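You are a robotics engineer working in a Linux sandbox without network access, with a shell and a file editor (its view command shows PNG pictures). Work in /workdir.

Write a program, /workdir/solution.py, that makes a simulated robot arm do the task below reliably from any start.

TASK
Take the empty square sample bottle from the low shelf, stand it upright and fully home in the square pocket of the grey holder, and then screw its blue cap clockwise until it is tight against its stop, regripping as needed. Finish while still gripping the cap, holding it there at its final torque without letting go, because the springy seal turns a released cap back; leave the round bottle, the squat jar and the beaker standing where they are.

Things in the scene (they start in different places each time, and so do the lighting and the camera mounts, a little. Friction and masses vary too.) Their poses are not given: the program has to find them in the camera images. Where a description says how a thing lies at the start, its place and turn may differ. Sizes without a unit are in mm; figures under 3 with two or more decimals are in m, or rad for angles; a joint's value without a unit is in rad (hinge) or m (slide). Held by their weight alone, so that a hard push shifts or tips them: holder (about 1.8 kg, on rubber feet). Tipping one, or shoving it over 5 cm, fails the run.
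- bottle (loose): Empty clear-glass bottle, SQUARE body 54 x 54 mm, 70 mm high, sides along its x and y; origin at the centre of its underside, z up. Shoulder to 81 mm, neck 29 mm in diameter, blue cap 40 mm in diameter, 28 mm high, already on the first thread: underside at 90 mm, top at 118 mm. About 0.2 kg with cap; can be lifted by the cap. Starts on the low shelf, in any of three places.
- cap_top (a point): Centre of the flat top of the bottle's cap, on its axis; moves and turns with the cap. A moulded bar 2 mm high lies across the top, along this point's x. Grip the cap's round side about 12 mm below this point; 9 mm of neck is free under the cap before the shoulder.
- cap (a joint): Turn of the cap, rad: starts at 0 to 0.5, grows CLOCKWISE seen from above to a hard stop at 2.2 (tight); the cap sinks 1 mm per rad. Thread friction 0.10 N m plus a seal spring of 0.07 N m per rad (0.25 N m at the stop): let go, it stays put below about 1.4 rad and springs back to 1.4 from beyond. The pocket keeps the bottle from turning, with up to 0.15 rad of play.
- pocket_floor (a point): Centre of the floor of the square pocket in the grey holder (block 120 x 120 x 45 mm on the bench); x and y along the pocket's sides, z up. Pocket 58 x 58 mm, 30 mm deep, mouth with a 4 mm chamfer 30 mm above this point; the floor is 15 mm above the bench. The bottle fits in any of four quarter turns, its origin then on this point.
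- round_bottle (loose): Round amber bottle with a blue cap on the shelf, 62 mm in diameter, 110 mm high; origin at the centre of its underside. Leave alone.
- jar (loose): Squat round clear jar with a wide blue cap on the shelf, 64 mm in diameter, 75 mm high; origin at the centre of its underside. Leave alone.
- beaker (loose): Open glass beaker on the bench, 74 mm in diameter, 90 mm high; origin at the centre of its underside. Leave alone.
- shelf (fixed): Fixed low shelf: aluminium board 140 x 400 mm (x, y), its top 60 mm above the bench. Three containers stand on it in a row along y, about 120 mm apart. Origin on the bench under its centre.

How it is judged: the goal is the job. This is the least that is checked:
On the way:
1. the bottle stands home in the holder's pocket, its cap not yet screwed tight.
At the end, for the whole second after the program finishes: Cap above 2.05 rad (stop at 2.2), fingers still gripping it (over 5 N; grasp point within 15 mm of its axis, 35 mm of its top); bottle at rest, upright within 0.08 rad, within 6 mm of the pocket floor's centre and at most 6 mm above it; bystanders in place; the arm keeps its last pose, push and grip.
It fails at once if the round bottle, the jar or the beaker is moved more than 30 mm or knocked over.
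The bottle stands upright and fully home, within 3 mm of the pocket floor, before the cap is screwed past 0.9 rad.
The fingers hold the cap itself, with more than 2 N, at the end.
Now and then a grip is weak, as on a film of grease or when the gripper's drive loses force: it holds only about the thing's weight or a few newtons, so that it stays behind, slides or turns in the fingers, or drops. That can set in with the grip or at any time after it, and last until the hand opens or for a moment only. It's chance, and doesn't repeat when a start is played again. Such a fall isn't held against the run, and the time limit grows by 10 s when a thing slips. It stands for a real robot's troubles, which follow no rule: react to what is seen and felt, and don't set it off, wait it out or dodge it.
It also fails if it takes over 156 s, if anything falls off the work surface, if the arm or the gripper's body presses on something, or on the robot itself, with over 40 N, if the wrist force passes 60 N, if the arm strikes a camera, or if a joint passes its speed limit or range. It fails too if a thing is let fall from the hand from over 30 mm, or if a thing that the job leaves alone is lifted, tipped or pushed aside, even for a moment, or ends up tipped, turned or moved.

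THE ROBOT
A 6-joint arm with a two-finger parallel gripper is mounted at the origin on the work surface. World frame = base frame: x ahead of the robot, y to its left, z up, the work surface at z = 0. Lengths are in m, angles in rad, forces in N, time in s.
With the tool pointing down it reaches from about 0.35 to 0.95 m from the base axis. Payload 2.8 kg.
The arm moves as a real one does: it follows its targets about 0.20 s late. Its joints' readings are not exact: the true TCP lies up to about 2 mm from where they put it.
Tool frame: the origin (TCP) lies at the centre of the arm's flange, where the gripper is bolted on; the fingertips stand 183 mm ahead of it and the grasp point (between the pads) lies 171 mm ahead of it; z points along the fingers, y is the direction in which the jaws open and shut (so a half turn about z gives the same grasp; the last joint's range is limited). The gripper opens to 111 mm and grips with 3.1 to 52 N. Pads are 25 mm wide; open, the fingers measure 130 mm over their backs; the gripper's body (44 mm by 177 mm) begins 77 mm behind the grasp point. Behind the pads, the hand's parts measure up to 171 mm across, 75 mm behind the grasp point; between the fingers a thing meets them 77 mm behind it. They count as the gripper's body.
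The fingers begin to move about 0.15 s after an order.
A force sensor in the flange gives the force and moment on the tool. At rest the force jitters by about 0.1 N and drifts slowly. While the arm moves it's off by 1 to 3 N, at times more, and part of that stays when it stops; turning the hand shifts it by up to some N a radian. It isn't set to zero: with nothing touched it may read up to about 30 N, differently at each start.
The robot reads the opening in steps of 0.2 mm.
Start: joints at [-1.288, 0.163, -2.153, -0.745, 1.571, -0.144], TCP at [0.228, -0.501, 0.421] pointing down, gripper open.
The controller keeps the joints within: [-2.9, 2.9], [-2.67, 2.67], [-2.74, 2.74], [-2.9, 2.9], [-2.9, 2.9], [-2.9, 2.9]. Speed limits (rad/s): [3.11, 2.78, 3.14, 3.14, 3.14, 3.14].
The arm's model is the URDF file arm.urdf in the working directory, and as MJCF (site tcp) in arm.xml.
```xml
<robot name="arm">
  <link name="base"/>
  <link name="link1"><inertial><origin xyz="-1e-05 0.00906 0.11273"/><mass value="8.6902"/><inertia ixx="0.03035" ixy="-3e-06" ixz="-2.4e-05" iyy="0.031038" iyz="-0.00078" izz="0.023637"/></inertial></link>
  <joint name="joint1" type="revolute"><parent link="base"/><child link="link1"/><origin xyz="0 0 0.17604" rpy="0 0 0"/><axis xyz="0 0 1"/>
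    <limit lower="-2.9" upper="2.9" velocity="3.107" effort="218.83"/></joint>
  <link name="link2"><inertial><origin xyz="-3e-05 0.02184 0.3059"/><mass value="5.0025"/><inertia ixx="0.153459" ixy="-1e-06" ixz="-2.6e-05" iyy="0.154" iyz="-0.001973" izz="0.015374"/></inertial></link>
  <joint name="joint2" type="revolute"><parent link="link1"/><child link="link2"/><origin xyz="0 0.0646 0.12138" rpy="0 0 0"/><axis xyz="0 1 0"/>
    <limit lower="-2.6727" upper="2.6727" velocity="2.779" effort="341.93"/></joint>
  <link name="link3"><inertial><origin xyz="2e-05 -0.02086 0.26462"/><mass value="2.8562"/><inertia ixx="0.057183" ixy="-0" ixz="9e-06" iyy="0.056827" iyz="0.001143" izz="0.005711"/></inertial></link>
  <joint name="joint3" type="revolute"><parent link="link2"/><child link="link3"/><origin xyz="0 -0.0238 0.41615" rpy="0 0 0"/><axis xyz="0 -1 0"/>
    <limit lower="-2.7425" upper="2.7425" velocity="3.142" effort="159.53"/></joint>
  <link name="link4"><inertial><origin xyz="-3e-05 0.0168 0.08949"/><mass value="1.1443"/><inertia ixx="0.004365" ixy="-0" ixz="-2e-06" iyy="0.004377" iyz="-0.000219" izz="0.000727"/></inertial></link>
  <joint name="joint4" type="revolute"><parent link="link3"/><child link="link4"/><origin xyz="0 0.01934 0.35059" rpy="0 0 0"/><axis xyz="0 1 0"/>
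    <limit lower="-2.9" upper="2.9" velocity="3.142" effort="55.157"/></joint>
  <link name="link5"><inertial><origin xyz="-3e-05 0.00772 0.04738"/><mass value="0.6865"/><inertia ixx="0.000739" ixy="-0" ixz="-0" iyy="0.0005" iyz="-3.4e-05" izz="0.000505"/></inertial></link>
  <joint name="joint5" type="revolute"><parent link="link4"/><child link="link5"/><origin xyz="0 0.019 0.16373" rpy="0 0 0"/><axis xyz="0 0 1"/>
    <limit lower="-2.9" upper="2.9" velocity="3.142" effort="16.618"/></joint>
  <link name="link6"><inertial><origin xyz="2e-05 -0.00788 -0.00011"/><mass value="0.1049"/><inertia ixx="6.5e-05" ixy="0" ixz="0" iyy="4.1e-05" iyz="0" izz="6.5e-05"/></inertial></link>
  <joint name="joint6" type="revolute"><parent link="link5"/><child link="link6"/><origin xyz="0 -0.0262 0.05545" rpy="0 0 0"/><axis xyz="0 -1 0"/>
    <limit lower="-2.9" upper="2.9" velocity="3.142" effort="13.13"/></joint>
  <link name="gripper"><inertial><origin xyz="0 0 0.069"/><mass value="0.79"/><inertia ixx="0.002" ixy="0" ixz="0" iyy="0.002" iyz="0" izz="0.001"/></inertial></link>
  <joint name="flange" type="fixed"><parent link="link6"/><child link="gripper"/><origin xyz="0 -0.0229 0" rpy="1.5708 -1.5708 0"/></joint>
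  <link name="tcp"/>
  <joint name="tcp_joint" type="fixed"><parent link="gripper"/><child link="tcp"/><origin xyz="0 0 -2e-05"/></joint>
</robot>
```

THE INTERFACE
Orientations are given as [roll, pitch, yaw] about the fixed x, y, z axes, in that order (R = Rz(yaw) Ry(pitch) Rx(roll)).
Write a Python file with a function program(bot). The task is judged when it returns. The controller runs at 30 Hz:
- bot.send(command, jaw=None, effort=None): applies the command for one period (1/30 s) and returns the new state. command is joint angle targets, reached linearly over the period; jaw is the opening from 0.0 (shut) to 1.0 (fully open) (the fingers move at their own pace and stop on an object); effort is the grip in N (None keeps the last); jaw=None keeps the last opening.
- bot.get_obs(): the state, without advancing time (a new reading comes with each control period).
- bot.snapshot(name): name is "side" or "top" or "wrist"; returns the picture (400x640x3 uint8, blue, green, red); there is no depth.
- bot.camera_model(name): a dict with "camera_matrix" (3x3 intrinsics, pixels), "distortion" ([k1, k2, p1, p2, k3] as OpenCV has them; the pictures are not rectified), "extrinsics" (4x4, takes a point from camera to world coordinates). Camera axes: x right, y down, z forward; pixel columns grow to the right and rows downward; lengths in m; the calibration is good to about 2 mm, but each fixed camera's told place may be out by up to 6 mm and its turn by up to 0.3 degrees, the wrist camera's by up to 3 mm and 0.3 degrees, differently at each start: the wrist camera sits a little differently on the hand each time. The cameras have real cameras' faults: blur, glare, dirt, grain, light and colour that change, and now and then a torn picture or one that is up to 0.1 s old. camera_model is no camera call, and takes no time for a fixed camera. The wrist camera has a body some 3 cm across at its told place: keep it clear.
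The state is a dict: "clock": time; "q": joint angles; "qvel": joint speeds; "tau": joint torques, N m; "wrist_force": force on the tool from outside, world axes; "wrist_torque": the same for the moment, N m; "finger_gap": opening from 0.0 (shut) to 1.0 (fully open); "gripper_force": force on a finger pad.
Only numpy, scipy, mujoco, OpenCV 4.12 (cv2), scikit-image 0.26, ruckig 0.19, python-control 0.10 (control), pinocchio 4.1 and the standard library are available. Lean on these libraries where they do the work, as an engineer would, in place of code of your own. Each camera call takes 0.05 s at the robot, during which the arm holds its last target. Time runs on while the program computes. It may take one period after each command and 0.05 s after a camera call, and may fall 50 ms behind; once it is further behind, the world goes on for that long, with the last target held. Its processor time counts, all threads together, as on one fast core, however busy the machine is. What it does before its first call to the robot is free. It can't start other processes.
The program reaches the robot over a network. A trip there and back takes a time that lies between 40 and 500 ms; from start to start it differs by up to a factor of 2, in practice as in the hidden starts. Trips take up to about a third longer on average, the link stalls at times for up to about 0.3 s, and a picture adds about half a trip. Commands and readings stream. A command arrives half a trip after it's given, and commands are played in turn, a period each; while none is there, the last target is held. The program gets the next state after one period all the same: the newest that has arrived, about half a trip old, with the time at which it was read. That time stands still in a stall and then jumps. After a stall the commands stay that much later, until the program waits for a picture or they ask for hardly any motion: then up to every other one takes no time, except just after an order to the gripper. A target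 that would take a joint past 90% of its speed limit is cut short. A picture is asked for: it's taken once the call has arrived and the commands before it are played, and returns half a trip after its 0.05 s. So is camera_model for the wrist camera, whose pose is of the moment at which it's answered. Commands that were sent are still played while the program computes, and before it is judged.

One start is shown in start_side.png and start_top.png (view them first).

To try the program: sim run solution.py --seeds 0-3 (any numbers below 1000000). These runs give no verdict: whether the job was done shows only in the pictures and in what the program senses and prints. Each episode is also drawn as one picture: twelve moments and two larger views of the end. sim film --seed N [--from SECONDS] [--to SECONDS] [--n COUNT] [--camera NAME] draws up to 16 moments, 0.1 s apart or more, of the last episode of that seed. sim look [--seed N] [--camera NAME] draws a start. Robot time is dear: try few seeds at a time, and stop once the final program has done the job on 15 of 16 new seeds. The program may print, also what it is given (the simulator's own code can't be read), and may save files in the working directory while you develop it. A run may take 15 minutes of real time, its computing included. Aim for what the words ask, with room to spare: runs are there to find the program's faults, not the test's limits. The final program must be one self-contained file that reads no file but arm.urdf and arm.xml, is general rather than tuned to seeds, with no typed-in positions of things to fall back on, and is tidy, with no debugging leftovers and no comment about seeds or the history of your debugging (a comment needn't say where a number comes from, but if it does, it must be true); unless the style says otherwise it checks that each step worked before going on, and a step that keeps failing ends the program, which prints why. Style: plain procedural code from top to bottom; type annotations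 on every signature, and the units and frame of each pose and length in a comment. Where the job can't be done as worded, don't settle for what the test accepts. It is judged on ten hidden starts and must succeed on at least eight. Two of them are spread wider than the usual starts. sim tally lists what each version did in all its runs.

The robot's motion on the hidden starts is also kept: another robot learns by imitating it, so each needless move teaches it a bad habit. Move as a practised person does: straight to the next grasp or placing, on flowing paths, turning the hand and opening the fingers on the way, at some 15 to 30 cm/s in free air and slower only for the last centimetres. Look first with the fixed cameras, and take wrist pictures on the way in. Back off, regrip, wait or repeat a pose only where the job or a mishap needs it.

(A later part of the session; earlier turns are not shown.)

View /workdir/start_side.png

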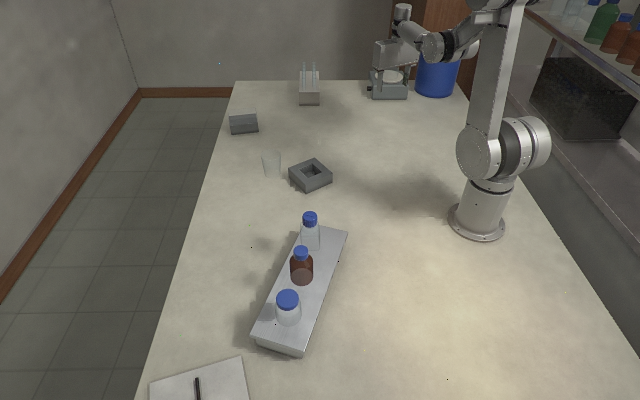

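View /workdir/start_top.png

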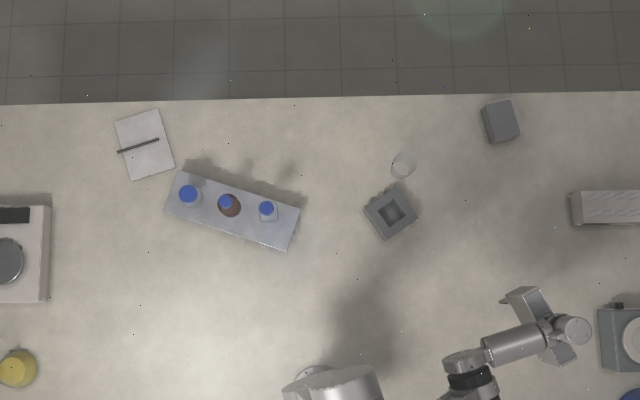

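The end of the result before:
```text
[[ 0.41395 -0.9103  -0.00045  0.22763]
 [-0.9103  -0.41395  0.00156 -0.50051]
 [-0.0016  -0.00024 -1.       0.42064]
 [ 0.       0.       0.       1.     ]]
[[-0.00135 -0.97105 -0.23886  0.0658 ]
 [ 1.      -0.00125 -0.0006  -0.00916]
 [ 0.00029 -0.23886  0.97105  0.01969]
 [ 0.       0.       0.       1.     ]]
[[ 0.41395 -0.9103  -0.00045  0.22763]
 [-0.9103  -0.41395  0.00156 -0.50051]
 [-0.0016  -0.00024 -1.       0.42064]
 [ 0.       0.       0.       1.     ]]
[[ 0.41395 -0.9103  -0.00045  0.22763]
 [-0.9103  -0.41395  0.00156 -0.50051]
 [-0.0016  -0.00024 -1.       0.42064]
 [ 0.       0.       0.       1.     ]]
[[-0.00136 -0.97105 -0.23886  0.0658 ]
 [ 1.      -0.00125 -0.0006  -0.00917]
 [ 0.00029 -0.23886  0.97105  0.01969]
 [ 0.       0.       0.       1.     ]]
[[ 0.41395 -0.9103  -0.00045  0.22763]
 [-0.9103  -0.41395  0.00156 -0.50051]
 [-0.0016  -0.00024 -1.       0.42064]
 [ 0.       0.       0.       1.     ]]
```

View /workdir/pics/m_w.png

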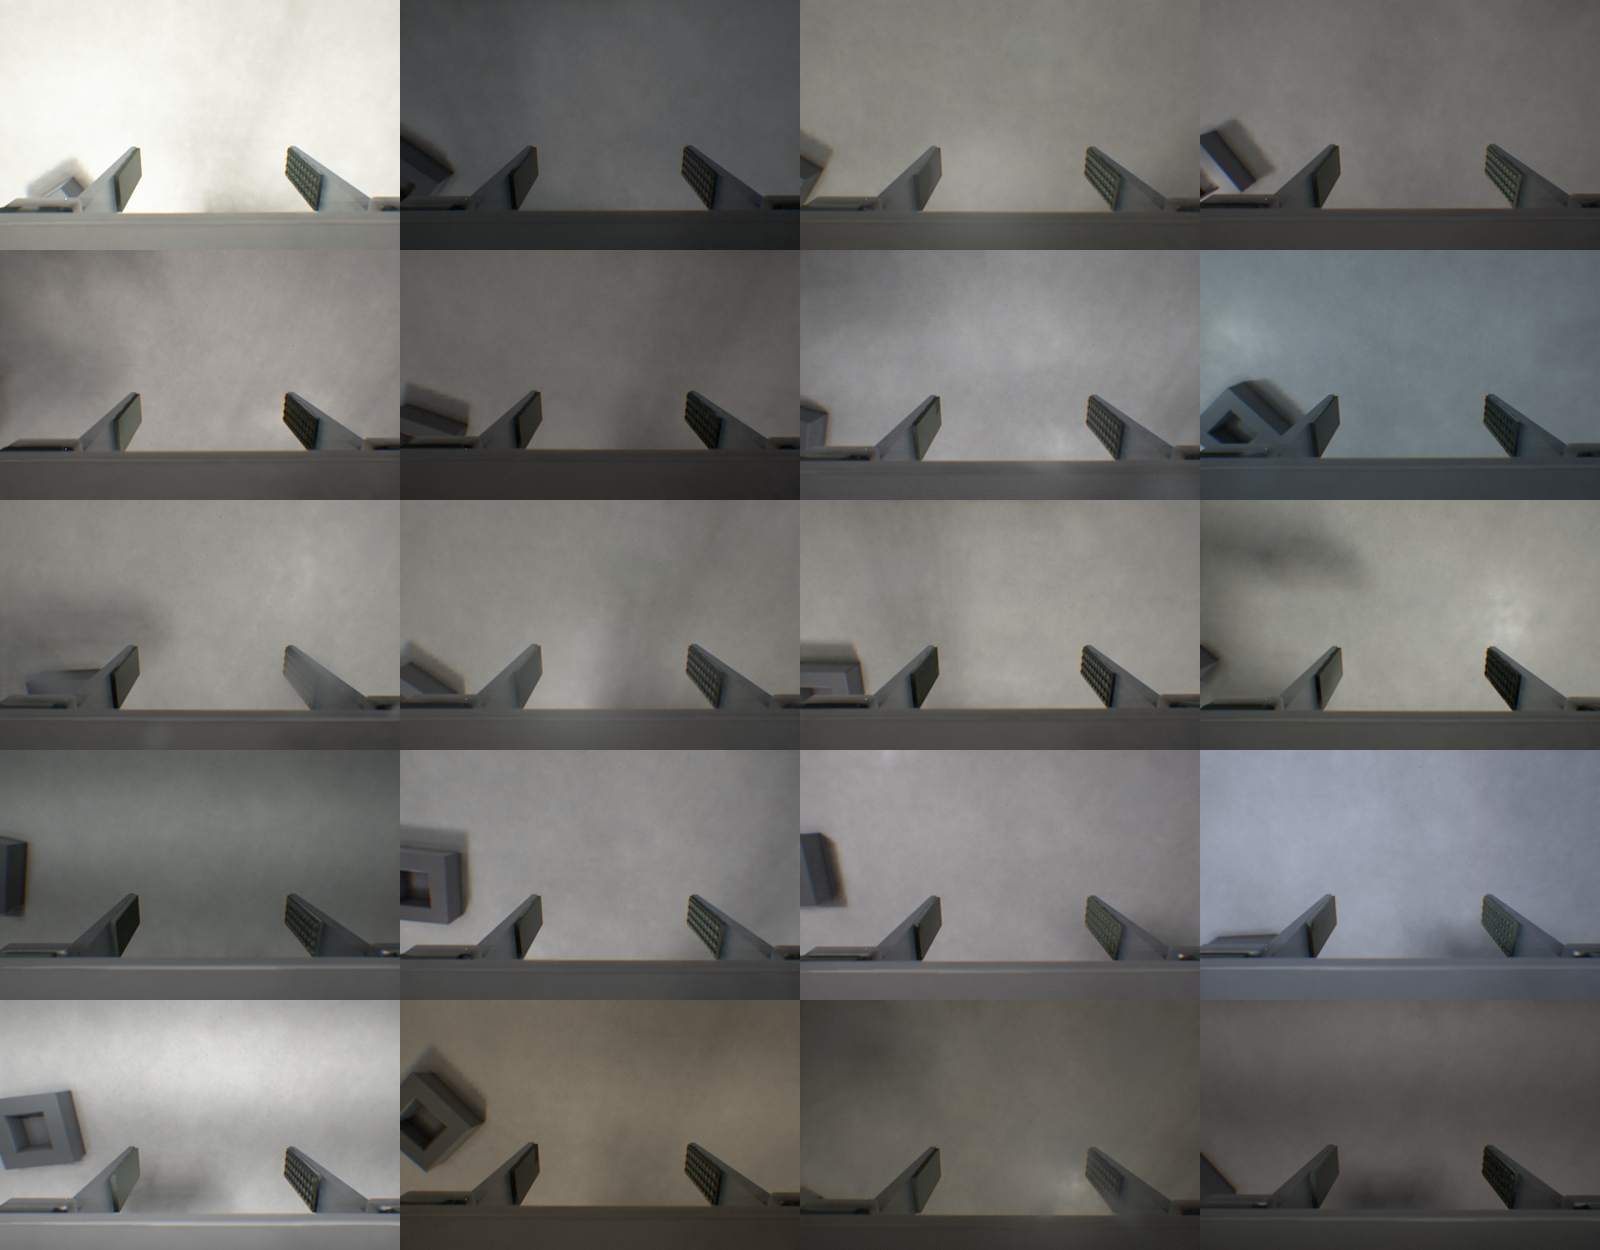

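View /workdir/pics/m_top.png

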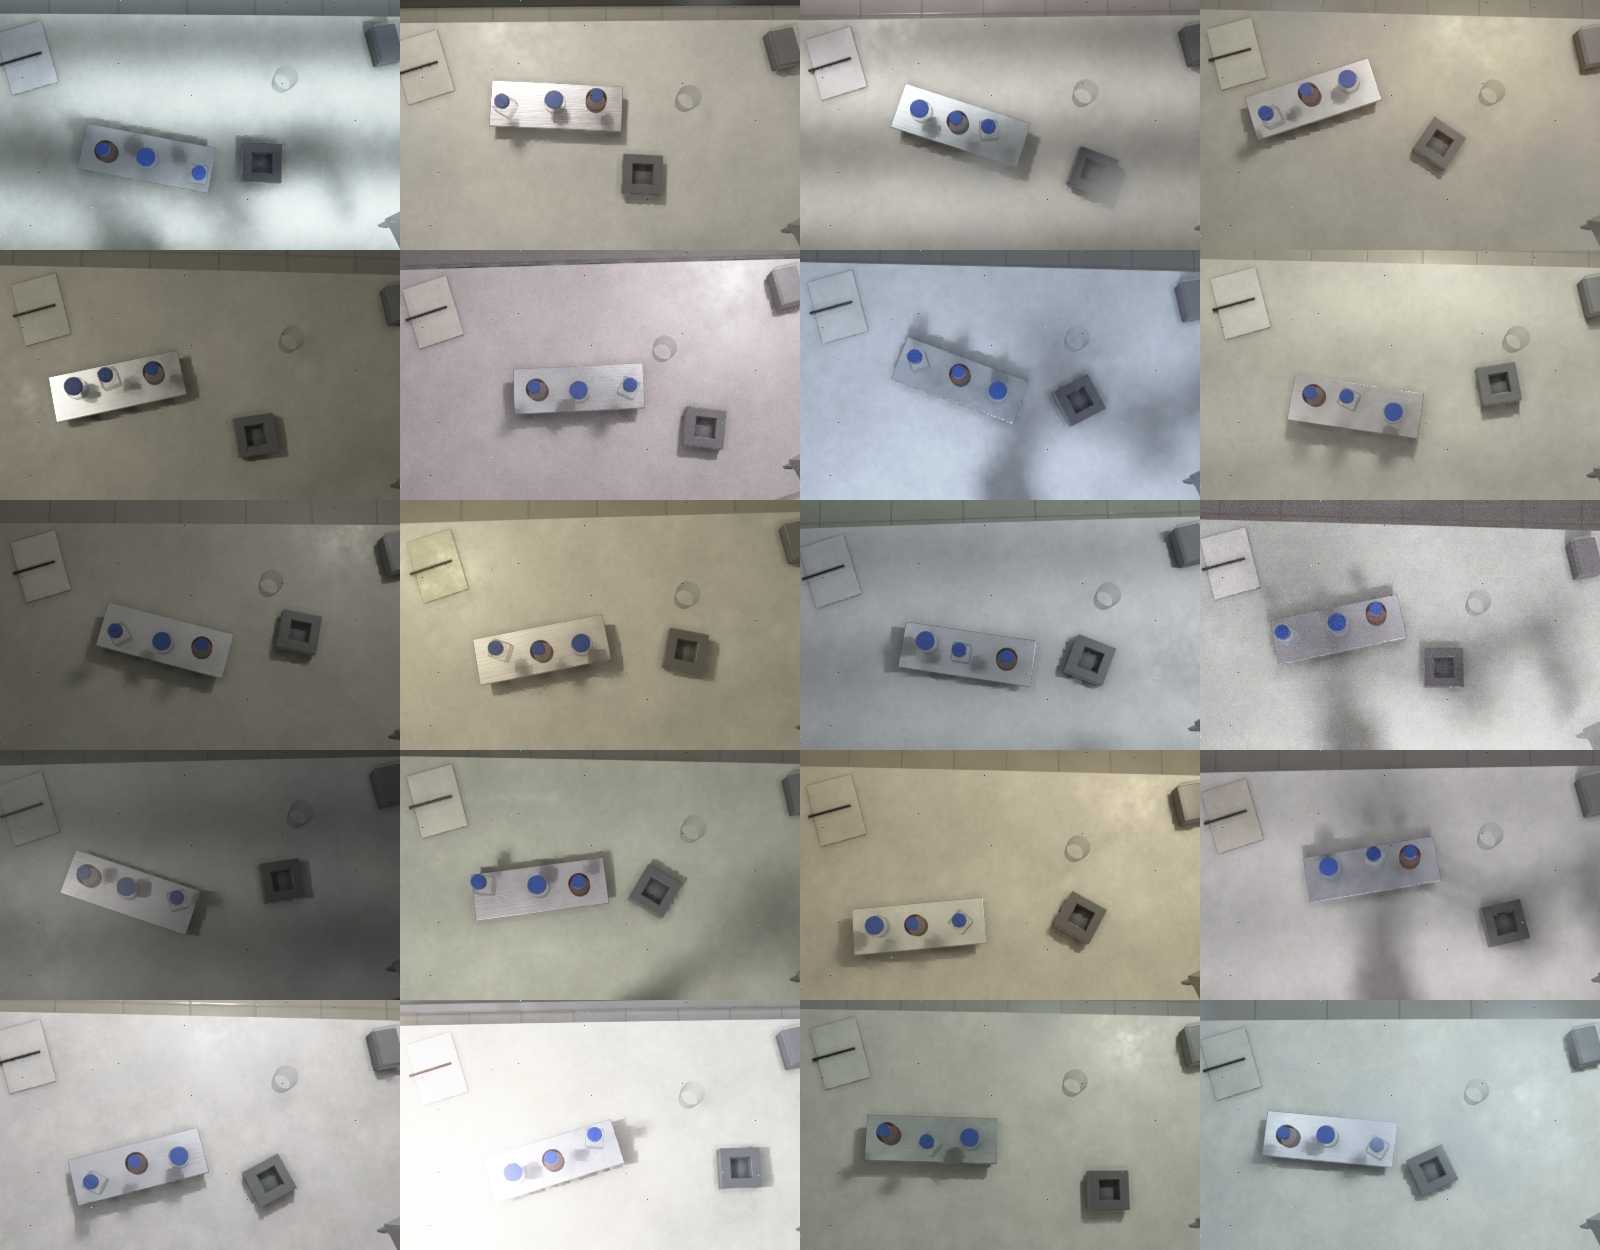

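```bash
cd /workdir; for s in $(seq 40 99); do for c in top side; do p=$(sim look --seed $s --camera $c | awk '{print $2}'); mv $p looks/${c}_$s.png; done; done
cat > dev/per.py <<'E'
import numpy as np, cv2
def project(v,P):
    T=v['extrinsics'];K=v['camera_matrix'];k=v['distortion']
    c=(np.asarray(P,float)-T[:3,3])@T[:3,:3]
    n=c[...,:2]/np.maximum(c[...,2:],1e-3); r2=np.minimum((n*n).sum(-1,keepdims=True),3)
    return n*(1+k[0]*r2+k[1]*r2*r2)*[K[0,0],K[1,1]]+K[:2,2]
def sample(img,uv):
    m=uv.reshape(-1,uv.shape[-2],2).astype(np.float32)
    o=cv2.remap(img,m,None,cv2.INTER_LINEAR,borderMode=cv2.BORDER_REPLICATE)
    return o.reshape(uv.shape[:-1]+img.shape[2:])
def on_plane(v,uv,z):
    n=cv2.undistortPoints(np.asarray(uv,float).reshape(-1,1,2),v['camera_matrix'],v['distortion']).reshape(-1,2)
    d=np.c_[n,np.ones(len(n))]@v['extrinsics'][:3,:3].T;o=v['extrinsics'][:3,3]
    return o+d*((z-o[2])/d[:,2:])
def mkview(model,im):
    v=dict(model);v['image']=im
    f=cv2.GaussianBlur(im.astype(np.float32),(0,0),0.8)+8
    L=np.log(f); c=L-L.mean(2,keepdims=True); c-=np.median(c[100:330:4,150:490:4].reshape(-1,3),0)
    v['blue']=c[...,0]-np.maximum(c[...,1],c[...,2])*.5-c[...,2]*.5; v['amber']=c[...,2]-c[...,1]; v['log']=L.mean(2)
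    return v
CELL=0.003
GX,GY=np.meshgrid(np.arange(0.22,0.98,CELL),np.arange(-0.65,0.70,CELL),indexing='ij')
def grid(z): return np.stack([GX,GY,np.full_like(GX,z)],-1)
def holder_scores(v):
    r=sample(v['log'],project(v,grid(0.045)))
    gx=cv2.Sobel(r,cv2.CV_32F,0,1,scale=1/8);gy=cv2.Sobel(r,cv2.CV_32F,1,0,scale=1/8)
    m=np.hypot(gx,gy);m+=max(0.01,3*np.median(m));gx/=m;gy/=m
    out=[]
    a=np.arange(-30,31)*CELL;X,Y=np.meshgrid(a,a,indexing='ij')
    for yaw in np.arange(12)*np.pi/24:
        d=np.maximum(abs(X*np.cos(yaw)+Y*np.sin(yaw)),abs(-X*np.sin(yaw)+Y*np.cos(yaw)))
        t=(np.tanh((d-0.061)/0.003)/0.061+np.tanh((d-0.031)/0.003)/0.031*0.8).astype(np.float32)
        tx,ty=np.gradient(t);n=np.hypot(tx,ty).sum()
        out.append(cv2.filter2D(gx,-1,tx/n)+cv2.filter2D(gy,-1,ty/n))
    return np.array(out)
E
cat > dev/t1.py <<'E'
import sys;sys.path.insert(0,'dev')
from per import *
import pickle,glob,time
cv2.setNumThreads(1)
D=pickle.load(open(sorted(glob.glob('data/probe*'))[0],'rb'))
tiles=[];bl=[]
for s in range(100):
  line=f'{s}'
  for c in ('top','side'):
    t=time.time();v=mkview(D[c][0],cv2.imread(f'looks/{c}_{s}.png'))
    S=holder_scores(v);M=S.max(0);i,j=np.unravel_index(M.argmax(),M.shape);b=M[i,j];M2=M.copy();M2[np.hypot(GX-GX[i,j],GY-GY[i,j])<0.04]=0
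    line+=f' | {c} {GX[i,j]:.3f} {GY[i,j]:.3f} {S[:,i,j].argmax():2d} {b:.2f} {M2.max():.2f} {time.time()-t:.2f}'
    if c=='top' and s<40: bl.append(np.clip(np.dstack([v['blue'],v['blue'],v['amber']*2])[110:300,130:380]*400,0,255).astype(np.uint8))
  print(line)
cv2.imwrite('pics/m.png',np.vstack([np.hstack(bl[i*8:i*8+8]) for i in range(5)]))
E
python3 dev/t1.py
```

View /workdir/pics/m.png

```text
0 | top 0.382 -0.176  8 0.53 0.39 0.14 | side 0.379 -0.158  7 0.61 0.44 0.12
1 | top 0.508 -0.212 10 0.74 0.40 0.12 | side 0.511 -0.218 10 0.60 0.41 0.12
2 | top 0.559 -0.179 10 0.74 0.46 0.12 | side 0.550 -0.173 10 0.72 0.44 0.12
3 | top 0.520 -0.245  7 0.55 0.45 0.12 | side 0.520 -0.182  7 0.47 0.42 0.12
4 | top 0.589 -0.248  2 0.73 0.40 0.12 | side 0.634 -0.209  2 0.57 0.37 0.12
5 | top 0.472 -0.188  0 0.76 0.48 0.12 | side 0.475 -0.155  0 0.65 0.41 0.12
6 | top 0.529 -0.182  1 0.73 0.37 0.12 | side 0.553 -0.140  1 0.66 0.42 0.12
7 | top 0.433 -0.272  9 0.57 0.42 0.12 | side 0.460 -0.290  9 0.54 0.46 0.12
8 | top 0.370 -0.203  3 0.59 0.35 0.12 | side 0.823 -0.506  1 0.45 0.41 0.12
9 | top 0.478 -0.164 10 0.55 0.35 0.12 | side 0.466 -0.155 10 0.58 0.50 0.12
10 | top 0.478 -0.188  3 0.60 0.37 0.12 | side 0.457 -0.170  3 0.53 0.38 0.12
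11 | top 0.583 -0.230  9 0.64 0.43 0.11 | side 0.619 -0.248  9 0.55 0.41 0.12
12 | top 0.559 -0.308  1 0.56 0.45 0.12 | side 0.805 -0.569  1 0.58 0.57 0.12
13 | top 0.508 -0.317  2 0.66 0.40 0.12 | side 0.496 -0.287  2 0.68 0.40 0.12
14 | top 0.571 -0.314  4 0.43 0.37 0.12 | side 0.559 -0.275  4 0.56 0.47 0.12
15 | top 0.415 -0.185  4 0.59 0.47 0.12 | side 0.550 0.457  9 0.53 0.52 0.12
16 | top 0.466 -0.356  4 0.40 0.37 0.12 | side 0.874 -0.509  1 0.55 0.49 0.12
17 | top 0.487 -0.362  9 0.69 0.46 0.12 | side 0.484 -0.353  9 0.65 0.43 0.12
18 | top 0.475 -0.110  8 0.74 0.44 0.12 | side 0.448 -0.092  8 0.57 0.41 0.12
19 | top 0.529 -0.164  8 0.50 0.39 0.12 | side 0.850 -0.536  1 0.55 0.43 0.12
20 | top 0.466 -0.170 11 0.65 0.37 0.12 | side 0.475 -0.236  0 0.59 0.46 0.12
21 | top 0.433 -0.107 11 0.72 0.46 0.12 | side 0.445 -0.086 11 0.59 0.43 0.12
22 | top 0.439 -0.260  9 0.46 0.37 0.12 | side 0.445 -0.236  9 0.63 0.43 0.12
23 | top 0.529 -0.104  7 0.59 0.45 0.12 | side 0.865 -0.602  1 0.51 0.41 0.12
24 | top 0.394 -0.146  1 0.50 0.40 0.12 | side 0.409 -0.158  1 0.62 0.38 0.12
25 | top 0.418 -0.296 11 0.40 0.35 0.12 | side 0.376 -0.317 11 0.56 0.54 0.12
26 | top 0.505 -0.224  3 0.77 0.42 0.12 | side 0.490 -0.194  4 0.59 0.43 0.12
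27 | top 0.556 -0.284  1 0.48 0.42 0.12 | side 0.547 -0.323  1 0.53 0.47 0.12
28 | top 0.562 -0.290 10 0.39 0.37 0.12 | side 0.589 -0.302 10 0.48 0.48 0.12
29 | top 0.502 -0.242 10 0.64 0.40 0.12 | side 0.499 -0.230 10 0.62 0.46 0.12
30 | top 0.472 -0.257  9 0.43 0.37 0.12 | side 0.817 -0.506  1 0.57 0.52 0.12
31 | top 0.454 -0.113  0 0.69 0.35 0.12 | side 0.478 -0.137  0 0.64 0.46 0.12
32 | top 0.565 -0.233  1 0.75 0.38 0.12 | side 0.565 -0.221  1 0.74 0.43 0.12
33 | top 0.535 -0.152  8 0.69 0.42 0.12 | side 0.535 -0.176  8 0.53 0.41 0.12
34 | top 0.454 -0.227  8 0.54 0.42 0.12 | side 0.871 -0.518  2 0.51 0.50 0.12
35 | top 0.433 -0.299  2 0.74 0.44 0.12 | side 0.430 -0.251  2 0.66 0.42 0.12
36 | top 0.412 -0.194  4 0.54 0.41 0.12 | side 0.433 -0.206  4 0.52 0.42 0.12
37 | top 0.445 -0.410  0 0.74 0.49 0.12 | side 0.484 -0.368  0 0.70 0.41 0.12
38 | top 0.379 -0.311  0 0.68 0.47 0.12 | side 0.397 -0.347  0 0.64 0.52 0.12
39 | top 0.442 -0.074  3 0.62 0.44 0.12 | side 0.451 -0.098  3 0.52 0.50 0.12
40 | top 0.433 -0.218  9 0.66 0.44 0.12 | side 0.439 -0.188  8 0.64 0.38 0.12
41 | top 0.619 -0.362  1 0.44 0.39 0.12 | side 0.577 -0.341  0 0.58 0.41 0.12
42 | top 0.397 -0.170  2 0.47 0.39 0.12 | side 0.379 -0.152  2 0.44 0.38 0.12
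43 | top 0.397 -0.167  0 0.51 0.36 0.11 | side 0.418 -0.170  0 0.61 0.39 0.12
44 | top 0.562 -0.212  9 0.57 0.41 0.12 | side 0.589 -0.212  9 0.50 0.43 0.12
45 | top 0.550 -0.200  8 0.49 0.36 0.12 | side 0.547 -0.182  8 0.51 0.43 0.12
46 | top 0.493 -0.107 10 0.71 0.43 0.12 | side 0.493 -0.107 10 0.63 0.45 0.12
47 | top 0.577 0.058 10 0.45 0.38 0.12 | side 0.463 -0.032  1 0.54 0.43 0.12
48 | top 0.478 -0.236  8 0.58 0.45 0.12 | side 0.511 -0.173  8 0.54 0.45 0.12
49 | top 0.412 -0.224 11 0.60 0.40 0.12 | side 0.427 -0.176 11 0.66 0.44 0.12
50 | top 0.481 -0.146 11 0.54 0.40 0.12 | side 0.490 -0.149 11 0.53 0.44 0.11
51 | top 0.547 -0.224  1 0.60 0.43 0.12 | side 0.592 -0.269  1 0.60 0.39 0.12
52 | top 0.445 -0.185  0 0.62 0.47 0.12 | side 0.472 -0.206  0 0.60 0.50 0.12
53 | top 0.394 -0.176 11 0.45 0.39 0.12 | side 0.367 -0.173 11 0.59 0.55 0.12
54 | top 0.547 -0.326  1 0.67 0.40 0.12 | side 0.538 -0.311  2 0.60 0.45 0.12
55 | top 0.505 -0.188 11 0.58 0.35 0.12 | side 0.475 -0.209 11 0.56 0.37 0.11
56 | top 0.469 -0.119 10 0.67 0.34 0.12 | side 0.454 -0.116 10 0.58 0.41 0.12
57 | top 0.565 -0.224 10 0.58 0.43 0.12 | side 0.559 -0.221 11 0.57 0.42 0.12
58 | top 0.532 -0.347  0 0.66 0.37 0.12 | side 0.586 -0.296  0 0.57 0.43 0.12
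59 | top 0.559 -0.296  8 0.47 0.42 0.12 | side 0.580 -0.344  8 0.51 0.39 0.12
60 | top 0.397 -0.326  0 0.44 0.40 0.12 | side 0.397 -0.284  0 0.62 0.49 0.12
61 | top 0.340 -0.320  4 0.62 0.43 0.12 | side 0.388 -0.365  5 0.54 0.43 0.12
62 | top 0.568 -0.179  3 0.75 0.39 0.12 | side 0.553 -0.167  3 0.59 0.42 0.12
63 | top 0.460 -0.110 11 0.55 0.42 0.12 | side 0.448 -0.107 11 0.56 0.36 0.12
64 | top 0.418 -0.215  3 0.58 0.41 0.12 | side 0.442 -0.230  3 0.51 0.40 0.12
65 | top 0.493 -0.248  0 0.42 0.33 0.12 | side 0.490 -0.254  0 0.58 0.55 0.12
66 | top 0.535 -0.158  9 0.74 0.42 0.12 | side 0.556 -0.122  9 0.65 0.41 0.12
67 | top 0.358 -0.305  2 0.65 0.42 0.12 | side 0.385 -0.350  2 0.54 0.41 0.12
68 | top 0.550 -0.137 10 0.56 0.40 0.12 | side 0.571 -0.074 10 0.52 0.42 0.12
69 | top 0.478 -0.275  0 0.37 0.33 0.12 | side 0.460 -0.278  0 0.60 0.49 0.12
70 | top 0.451 -0.371  9 0.39 0.39 0.12 | side 0.469 -0.365  9 0.47 0.45 0.12
71 | top 0.526 -0.344 10 0.68 0.42 0.12 | side 0.550 -0.281 11 0.72 0.41 0.12
72 | top 0.529 -0.290  4 0.68 0.44 0.12 | side 0.559 -0.263  4 0.55 0.41 0.12
73 | top 0.580 -0.296  4 0.53 0.43 0.12 | side 0.796 -0.473  2 0.55 0.47 0.12
74 | top 0.427 -0.230 10 0.42 0.38 0.12 | side 0.469 -0.236 11 0.62 0.38 0.12
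75 | top 0.373 -0.221  4 0.53 0.46 0.12 | side 0.385 -0.170  3 0.47 0.45 0.12
76 | top 0.418 -0.128  3 0.53 0.34 0.12 | side 0.871 -0.533  1 0.44 0.41 0.12
77 | top 0.556 -0.287 11 0.54 0.42 0.12 | side 0.544 -0.263 10 0.63 0.44 0.12
78 | top 0.523 -0.158  0 0.67 0.44 0.12 | side 0.493 -0.155  0 0.67 0.46 0.12
79 | top 0.583 -0.188  2 0.53 0.36 0.12 | side 0.610 -0.125  2 0.59 0.46 0.12
80 | top 0.478 -0.164  8 0.59 0.49 0.12 | side 0.820 -0.536  2 0.46 0.45 0.12
81 | top 0.565 -0.275 11 0.48 0.36 0.12 | side 0.538 -0.302 11 0.57 0.42 0.12
82 | top 0.361 -0.278  2 0.50 0.43 0.12 | side 0.343 -0.251  2 0.54 0.52 0.12
83 | top 0.583 -0.296  2 0.66 0.40 0.12 | side 0.559 -0.242  3 0.58 0.43 0.12
84 | top 0.445 -0.248  3 0.58 0.37 0.12 | side 0.805 -0.551  1 0.51 0.44 0.12
85 | top 0.505 -0.287  3 0.46 0.39 0.12 | side 0.538 -0.323  3 0.59 0.50 0.12
86 | top 0.388 -0.320  2 0.67 0.44 0.12 | side 0.382 -0.326  2 0.55 0.39 0.12
87 | top 0.409 -0.203  8 0.60 0.36 0.12 | side 0.394 -0.194  8 0.59 0.42 0.12
88 | top 0.556 -0.272  4 0.44 0.36 0.12 | side 0.529 -0.293  3 0.46 0.44 0.12
89 | top 0.367 -0.323 10 0.66 0.48 0.12 | side 0.373 -0.299 10 0.72 0.40 0.12
90 | top 0.517 -0.152 10 0.67 0.39 0.12 | side 0.523 -0.182 10 0.59 0.44 0.12
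91 | top 0.571 -0.185 11 0.75 0.42 0.12 | side 0.562 -0.122 11 0.70 0.42 0.12
92 | top 0.514 -0.275  3 0.71 0.46 0.12 | side 0.526 -0.284  3 0.60 0.43 0.12
93 | top 0.463 -0.155  9 0.52 0.42 0.12 | side 0.481 -0.170  9 0.70 0.42 0.12
94 | top 0.517 -0.272  1 0.53 0.41 0.12 | side 0.538 -0.299  1 0.54 0.41 0.12
95 | top 0.472 -0.119 11 0.75 0.41 0.12 | side 0.463 -0.113 11 0.59 0.50 0.12
96 | top 0.379 -0.155 11 0.62 0.40 0.12 | side 0.412 -0.140  0 0.54 0.37 0.12
97 | top 0.529 -0.248  0 0.61 0.40 0.12 | side 0.514 -0.299  0 0.58 0.42 0.12
98 | top 0.805 -0.587  2 0.35 0.35 0.12 | side 0.445 -0.347 10 0.53 0.43 0.12
99 | top 0.355 -0.239 10 0.63 0.39 0.12 | side 0.391 -0.239 10 0.61 0.41 0.12
```

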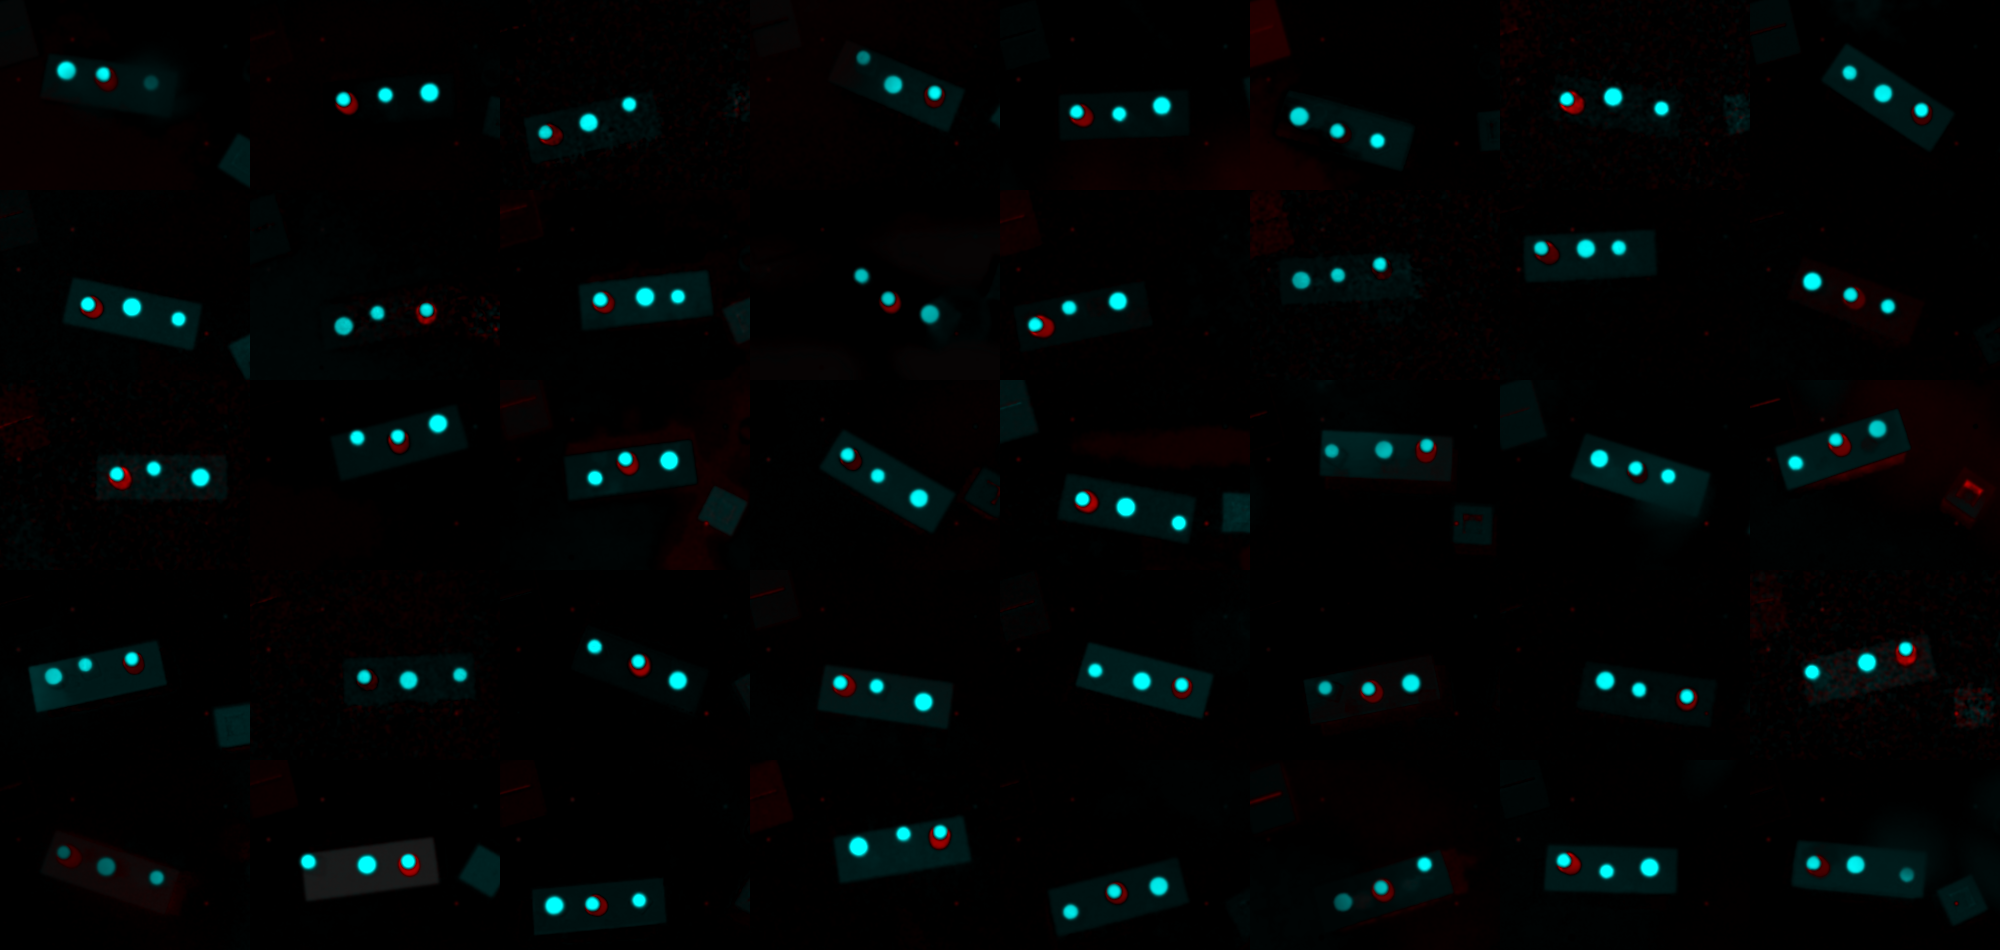

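```bash
cd /workdir; cat dev/per.py > dev/collect.py; cat >> dev/collect.py <<'E'
import pinocchio as pin, pickle, time
from scipy import ndimage
cv2.setNumThreads(1)
M=pin.buildModelFromUrdf('arm.urdf');MD=M.createData();F=M.getFrameId('tcp')
def fk(q):
    pin.framesForwardKinematics(M,MD,q);return MD.oMf[F].homogeneous.copy()
def ik(p,q):
    c,s=np.cos(p[3]),np.sin(p[3]);G=pin.SE3(np.array([[c,s,0],[s,-c,0],[0,0,-1.]]),p[:3]+[0,0,0.171]);q=q.copy()
    for _ in range(20):
        J=pin.computeFrameJacobian(M,MD,q,F);pin.framesForwardKinematics(M,MD,q)
        e=pin.log6(MD.oMf[F].actInv(G)).vector
        if abs(e).max()<1e-6:break
        q+=np.linalg.solve(J,e)
    return q
def blobs(v,z):
    b=v['blue'];b=b-cv2.morphologyEx(b,cv2.MORPH_OPEN,np.ones((31,31)))
    lab,n=ndimage.label(b>0.2);out=[]
    for i,sl in enumerate(ndimage.find_objects(lab)):
        m=(lab[sl]==i+1);m&=b[sl]>0.5*b[sl][m].max()
        if m.sum()<50:continue
        y,x=np.nonzero(m);p=on_plane(v,[x.mean()+sl[1].start,y.mean()+sl[0].start],z)[0]
        if p[0]<0.25 or abs(p[1])>0.7:continue
        a=np.linspace(0,6.28,24);ring=np.c_[p[0]+.025*np.cos(a),p[1]+.025*np.sin(a),0*a+.11]
        out.append((p,m.sum(),np.percentile(sample(v['amber'],project(v,ring)),75)))
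    return out
def program(bot):
    D={'log':[]};s=bot.get_obs();q=s['q'].copy();T=fk(q);p=np.r_[T[:3,3]-[0,0,.171],np.arctan2(T[1,0],T[0,0])]
    TC=np.linalg.inv(T)@bot.camera_model('wrist')['extrinsics'];WM=bot.camera_model('wrist')
    def step(pp,**k):
        nonlocal q,p,s
        p=pp;q=ik(p,q);s=bot.send(q,**k);D['log'].append((p.copy(),q.copy(),s))
    def go(g,v=0.25,**k):
        a=p.copy();g=np.array(g);n=int(30*max(0.6,1.6*np.linalg.norm((g-a)[:3])/v,abs(g-a)[3]*1.2))
        for i in range(1,n+1):
            t=i/n;step(a+(g-a)*t**3*(10-15*t+6*t*t),**k)
    def wpic(name):
        for _ in range(6):step(p)
        c0=s['clock'];im=bot.snapshot('wrist');o=bot.get_obs();m=dict(WM);m['extrinsics']=fk(o['q'])@TC;D[name]=(m,im,o,q.copy());print(name,c0,o['clock'],o['q']-q);return mkview(m,im)
    for n in ('top','side'):D[n]=(bot.camera_model(n),bot.snapshot(n))
    v=mkview(*D['top']);B=blobs(v,0.166);print(B)
    B.sort(key=lambda b:b[1]);B=sorted(B[:2],key=lambda b:b[2]);c=B[0][0]
    S=holder_scores(v).max(0);i=np.unravel_index(S.argmax(),S.shape);h=np.array([GX[i],GY[i]])
    yaw=np.arctan2(c[1],c[0])+0.14
    go([0.45,-0.1,0.25,0]);wpic('mid')
    go([c[0],c[1],0.235,yaw]);w=wpic('hover')
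    lab,n=ndimage.label(w['blue']>0.25);u=project(w,c).astype(int);y,x=np.nonzero(lab==lab[u[1],u[0]]);c2=on_plane(w,[x.mean(),y.mean()],0.165)[0];print(c,c2)
    go([c[0]-0.05*np.cos(yaw),c[1]-0.05*np.sin(yaw),0.215,yaw]);wpic('hover2')
    go([c2[0],c2[1],0.205,yaw],jaw=0.65);wpic('hover3')
    go([c2[0],c2[1],0.166,yaw],0.1)
    for _ in range(45):step(p,jaw=0,effort=30)
    wpic('grip')
    go(p+[0,0,0.13,0]);wpic('lift')
    go([h[0],h[1],p[2],yaw]);go([h[0],h[1],0.045+0.106+0.02,yaw]);wpic('over')
    pickle.dump(D,open(f'/workdir/data/col_{time.time_ns()}.pkl','wb'))
E
sim run dev/collect.py --seeds 0-3; python3 -c "
import pickle,glob,cv2,numpy as np
Ds=[pickle.load(open(f,'rb')) for f in sorted(glob.glob('data/col*'))]
cv2.imwrite('pics/m.png',np.vstack([np.hstack([D[k][1] for k in ('hover','hover2','over')]) for D in Ds]))"
```

View /workdir/pics/m.png

```text
seed 0: ran (22.97 s, 0.12 s of it while the program computed)
  peaks (forces smoothed over 0.04 s; joint_speed as a share of its limit): {'wrist_N': 1.66, 'joint_speed': 0.37}
  printed:
    [(array([0.64075311, 0.32373364, 0.166     ]), np.int64(242), np.float32(-0.010313155)), (array([0.62922014, 0.21954105, 0.166     ]), np.int64(135), np.float32(0.07644108))]
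    mid 4.8917 5.4 [-6.20392306e-04 -5.72271244e-04 -4.01143836e-04 -1.75021765e-03
      7.79106989e-06  2.03374115e-05]
    hover 8.5917 9.1667 [-2.40487567e-04 -5.70264853e-04 -2.59735862e-04 -2.29559351e-04
      7.02130167e-06  1.48703038e-04]
    [0.64075311 0.32373364 0.166     ] [0.64635284 0.33319224 0.165     ]
    hover2 9.975 10.4917 [2.36219988e-03 2.84289734e-03 3.37603676e-03 2.86711999e-03
     3.52913855e-06 1.99365557e-04]
    hover3 11.325 11.8583 [-1.93564196e-03 -3.63829007e-03 -2.55997496e-03 -2.38006324e-03
      9.39056646e-06 -7.19000393e-04]
    grip 14.1417 14.6917 [ 1.90470856e-05  8.50993101e-04  6.07078724e-06 -7.37605464e-05
      6.92442149e-06 -5.68440555e-06]
    lift 15.7083 16.2667 [ 1.79451331e-05  3.16511795e-03 -2.94837038e-03 -2.61658061e-03
      8.08867431e-06 -5.59946595e-06]
    over 20.9667 21.4833 [ 1.73970285e-04 -8.01116641e-03  1.25130028e-03  7.33008931e-03
      4.02232291e-06 -5.51121529e-05]
seed 1: ran (21.34 s, 0.11 s of it while the program computed)
  peaks (forces smoothed over 0.04 s; joint_speed as a share of its limit): {'wrist_N': 5.43, 'joint_speed': 0.27}
  printed:
    [(array([0.57197758, 0.02068563, 0.166     ]), np.int64(243), np.float32(-0.05435787)), (array([0.56753449, 0.14595159, 0.166     ]), np.int64(151), np.float32(-0.04822036)), (array([0.55616732, 0.26422697, 0.166     ]), np.int64(152), np.float32(0.1437028))]
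    mid 5.075 5.7167 [-4.94307185e-04 -4.10298592e-04 -2.77095520e-04 -1.75953362e-03
      6.90397325e-06  1.12045132e-05]
    hover 7.65 8.2917 [-7.19040069e-04 -1.07830508e-03 -4.46217870e-04 -2.13236805e-04
      7.43037398e-06 -6.55824515e-05]
    [0.56753449 0.14595159 0.166     ] [0.56591101 0.13592158 0.165     ]
    hover2 9.1167 9.7833 [7.65735019e-04 1.32069118e-03 1.46360157e-03 1.21751724e-03
     5.39845418e-06 4.45415259e-04]
    hover3 10.5917 11.2417 [-6.04384677e-04 -1.22888152e-03 -1.08778045e-03 -1.79795501e-03
      8.60214152e-06 -2.76252571e-04]
    grip 13.5417 14.1833 [ 1.90606774e-05  3.24205874e-04  7.89897925e-05 -9.09339771e-04
      6.21102769e-06 -3.48312301e-07]
    lift 15.2 15.85 [ 1.74410350e-05  3.65310221e-03 -2.57520266e-03 -2.22793071e-03
      6.62520547e-06 -2.65904118e-06]
    over 19.125 19.8417 [ 1.30814343e-04 -3.12425528e-03  1.89559442e-03  7.73246954e-04
      4.14483431e-06 -8.44952268e-05]
seed 2: ran (23.32 s, 0.12 s of it while the program computed)
  peaks (forces smoothed over 0.04 s; joint_speed as a share of its limit): {'wrist_N': 7.04, 'joint_speed': 0.28}
  printed:
    [(array([0.54328156, 0.15158584, 0.166     ]), np.int64(140), np.float32(-0.028588472)), (array([0.48946523, 0.26435436, 0.166     ]), np.int64(237), np.float32(-0.036226876)), (array([0.45964082, 0.38346967, 0.166     ]), np.int64(140), np.float32(0.09596102))]
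    mid 5.7333 6.475 [-5.21707133e-04 -4.58060872e-04 -3.12905796e-04 -1.74590681e-03
      6.11558904e-06  9.88129320e-06]
    hover 8.45 9.4 [-3.32107115e-04 -3.50516319e-04 -1.18112826e-04 -2.04083333e-03
      8.70310983e-06 -3.10109227e-05]
    [0.54328156 0.15158584 0.166     ] [0.53055772 0.14862347 0.165     ]
    hover2 10.1917 11.0333 [9.52123160e-04 1.52414268e-03 1.50704993e-03 1.32017632e-03
     6.88615362e-06 4.72243171e-04]
    hover3 11.85 12.6583 [-1.93754880e-04 -1.15126049e-03 -4.87223336e-04 -7.52415720e-05
      8.27116569e-06 -1.63685841e-04]
    grip 14.9667 15.875 [-5.72273357e-06 -4.46300895e-05  2.94961613e-04 -1.20129826e-03
      1.07185173e-05 -1.21302815e-06]
    lift 16.7917 17.675 [-6.88453644e-06  3.37380478e-03 -2.67122469e-03 -3.05207611e-03
      7.42542498e-06 -3.15477288e-06]
    over 20.9417 21.7333 [ 1.69493875e-04 -2.95552349e-03  2.86675364e-03  3.36073408e-03
      3.68979361e-06 -7.75960068e-05]
seed 3: ran (24.96 s, 0.12 s of it while the program computed)
  peaks (forces smoothed over 0.04 s; joint_speed as a share of its limit): {'wrist_N': 6.06, 'joint_speed': 0.27}
  printed:
    [(array([0.6548473, 0.2237258, 0.166    ]), np.int64(111), np.float32(-0.012806136)), (array([0.57775068, 0.1354785 , 0.166     ]), np.int64(233), np.float32(-0.034062855)), (array([0.55681361, 0.01780468, 0.166     ]), np.int64(139), np.float32(0.08348195))]
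    mid 5.725 6.5583 [-3.89178508e-04 -3.14723898e-04 -2.17243218e-04 -1.76061466e-03
      5.72090706e-06  1.02107911e-06]
    hover 9.175 10.025 [-2.64937703e-04 -6.02645547e-04 -2.49182636e-04 -2.11400150e-04
      5.93885632e-06  1.55014477e-04]
    [0.6548473 0.2237258 0.166    ] [0.64911607 0.22645829 0.165     ]
    hover2 10.7667 11.675 [6.34420173e-04 1.24085277e-03 1.14422214e-03 9.89169488e-04
     5.10108934e-06 3.55830682e-05]
    hover3 12.4167 13.3583 [-3.91427862e-04 -2.07282410e-03 -6.42974955e-04 -8.17605142e-04
      6.85875817e-06 -2.32587115e-04]
    grip 15.65 16.6 [ 3.10055016e-05  2.96323635e-04  6.94905988e-05 -8.06797607e-04
      9.06588687e-06  2.60606329e-07]
    lift 17.575 18.4833 [ 3.11086681e-05  2.81494078e-03 -2.12213778e-03 -1.89428640e-03
      6.51196064e-06 -4.73144849e-07]
    over 22.5167 23.4 [ 6.68803994e-05 -2.84793320e-03  1.38141479e-03  6.05998740e-04
      4.74938064e-06 -7.81072294e-05]
seed 0 drawn, picture: /workdir/pics/film_6_0.png
seed 1 drawn, picture: /workdir/pics/film_6_1.png
seed 2 drawn, picture: /workdir/pics/film_6_2.png
seed 3 drawn, picture: /workdir/pics/film_6_3.png
4 run
```

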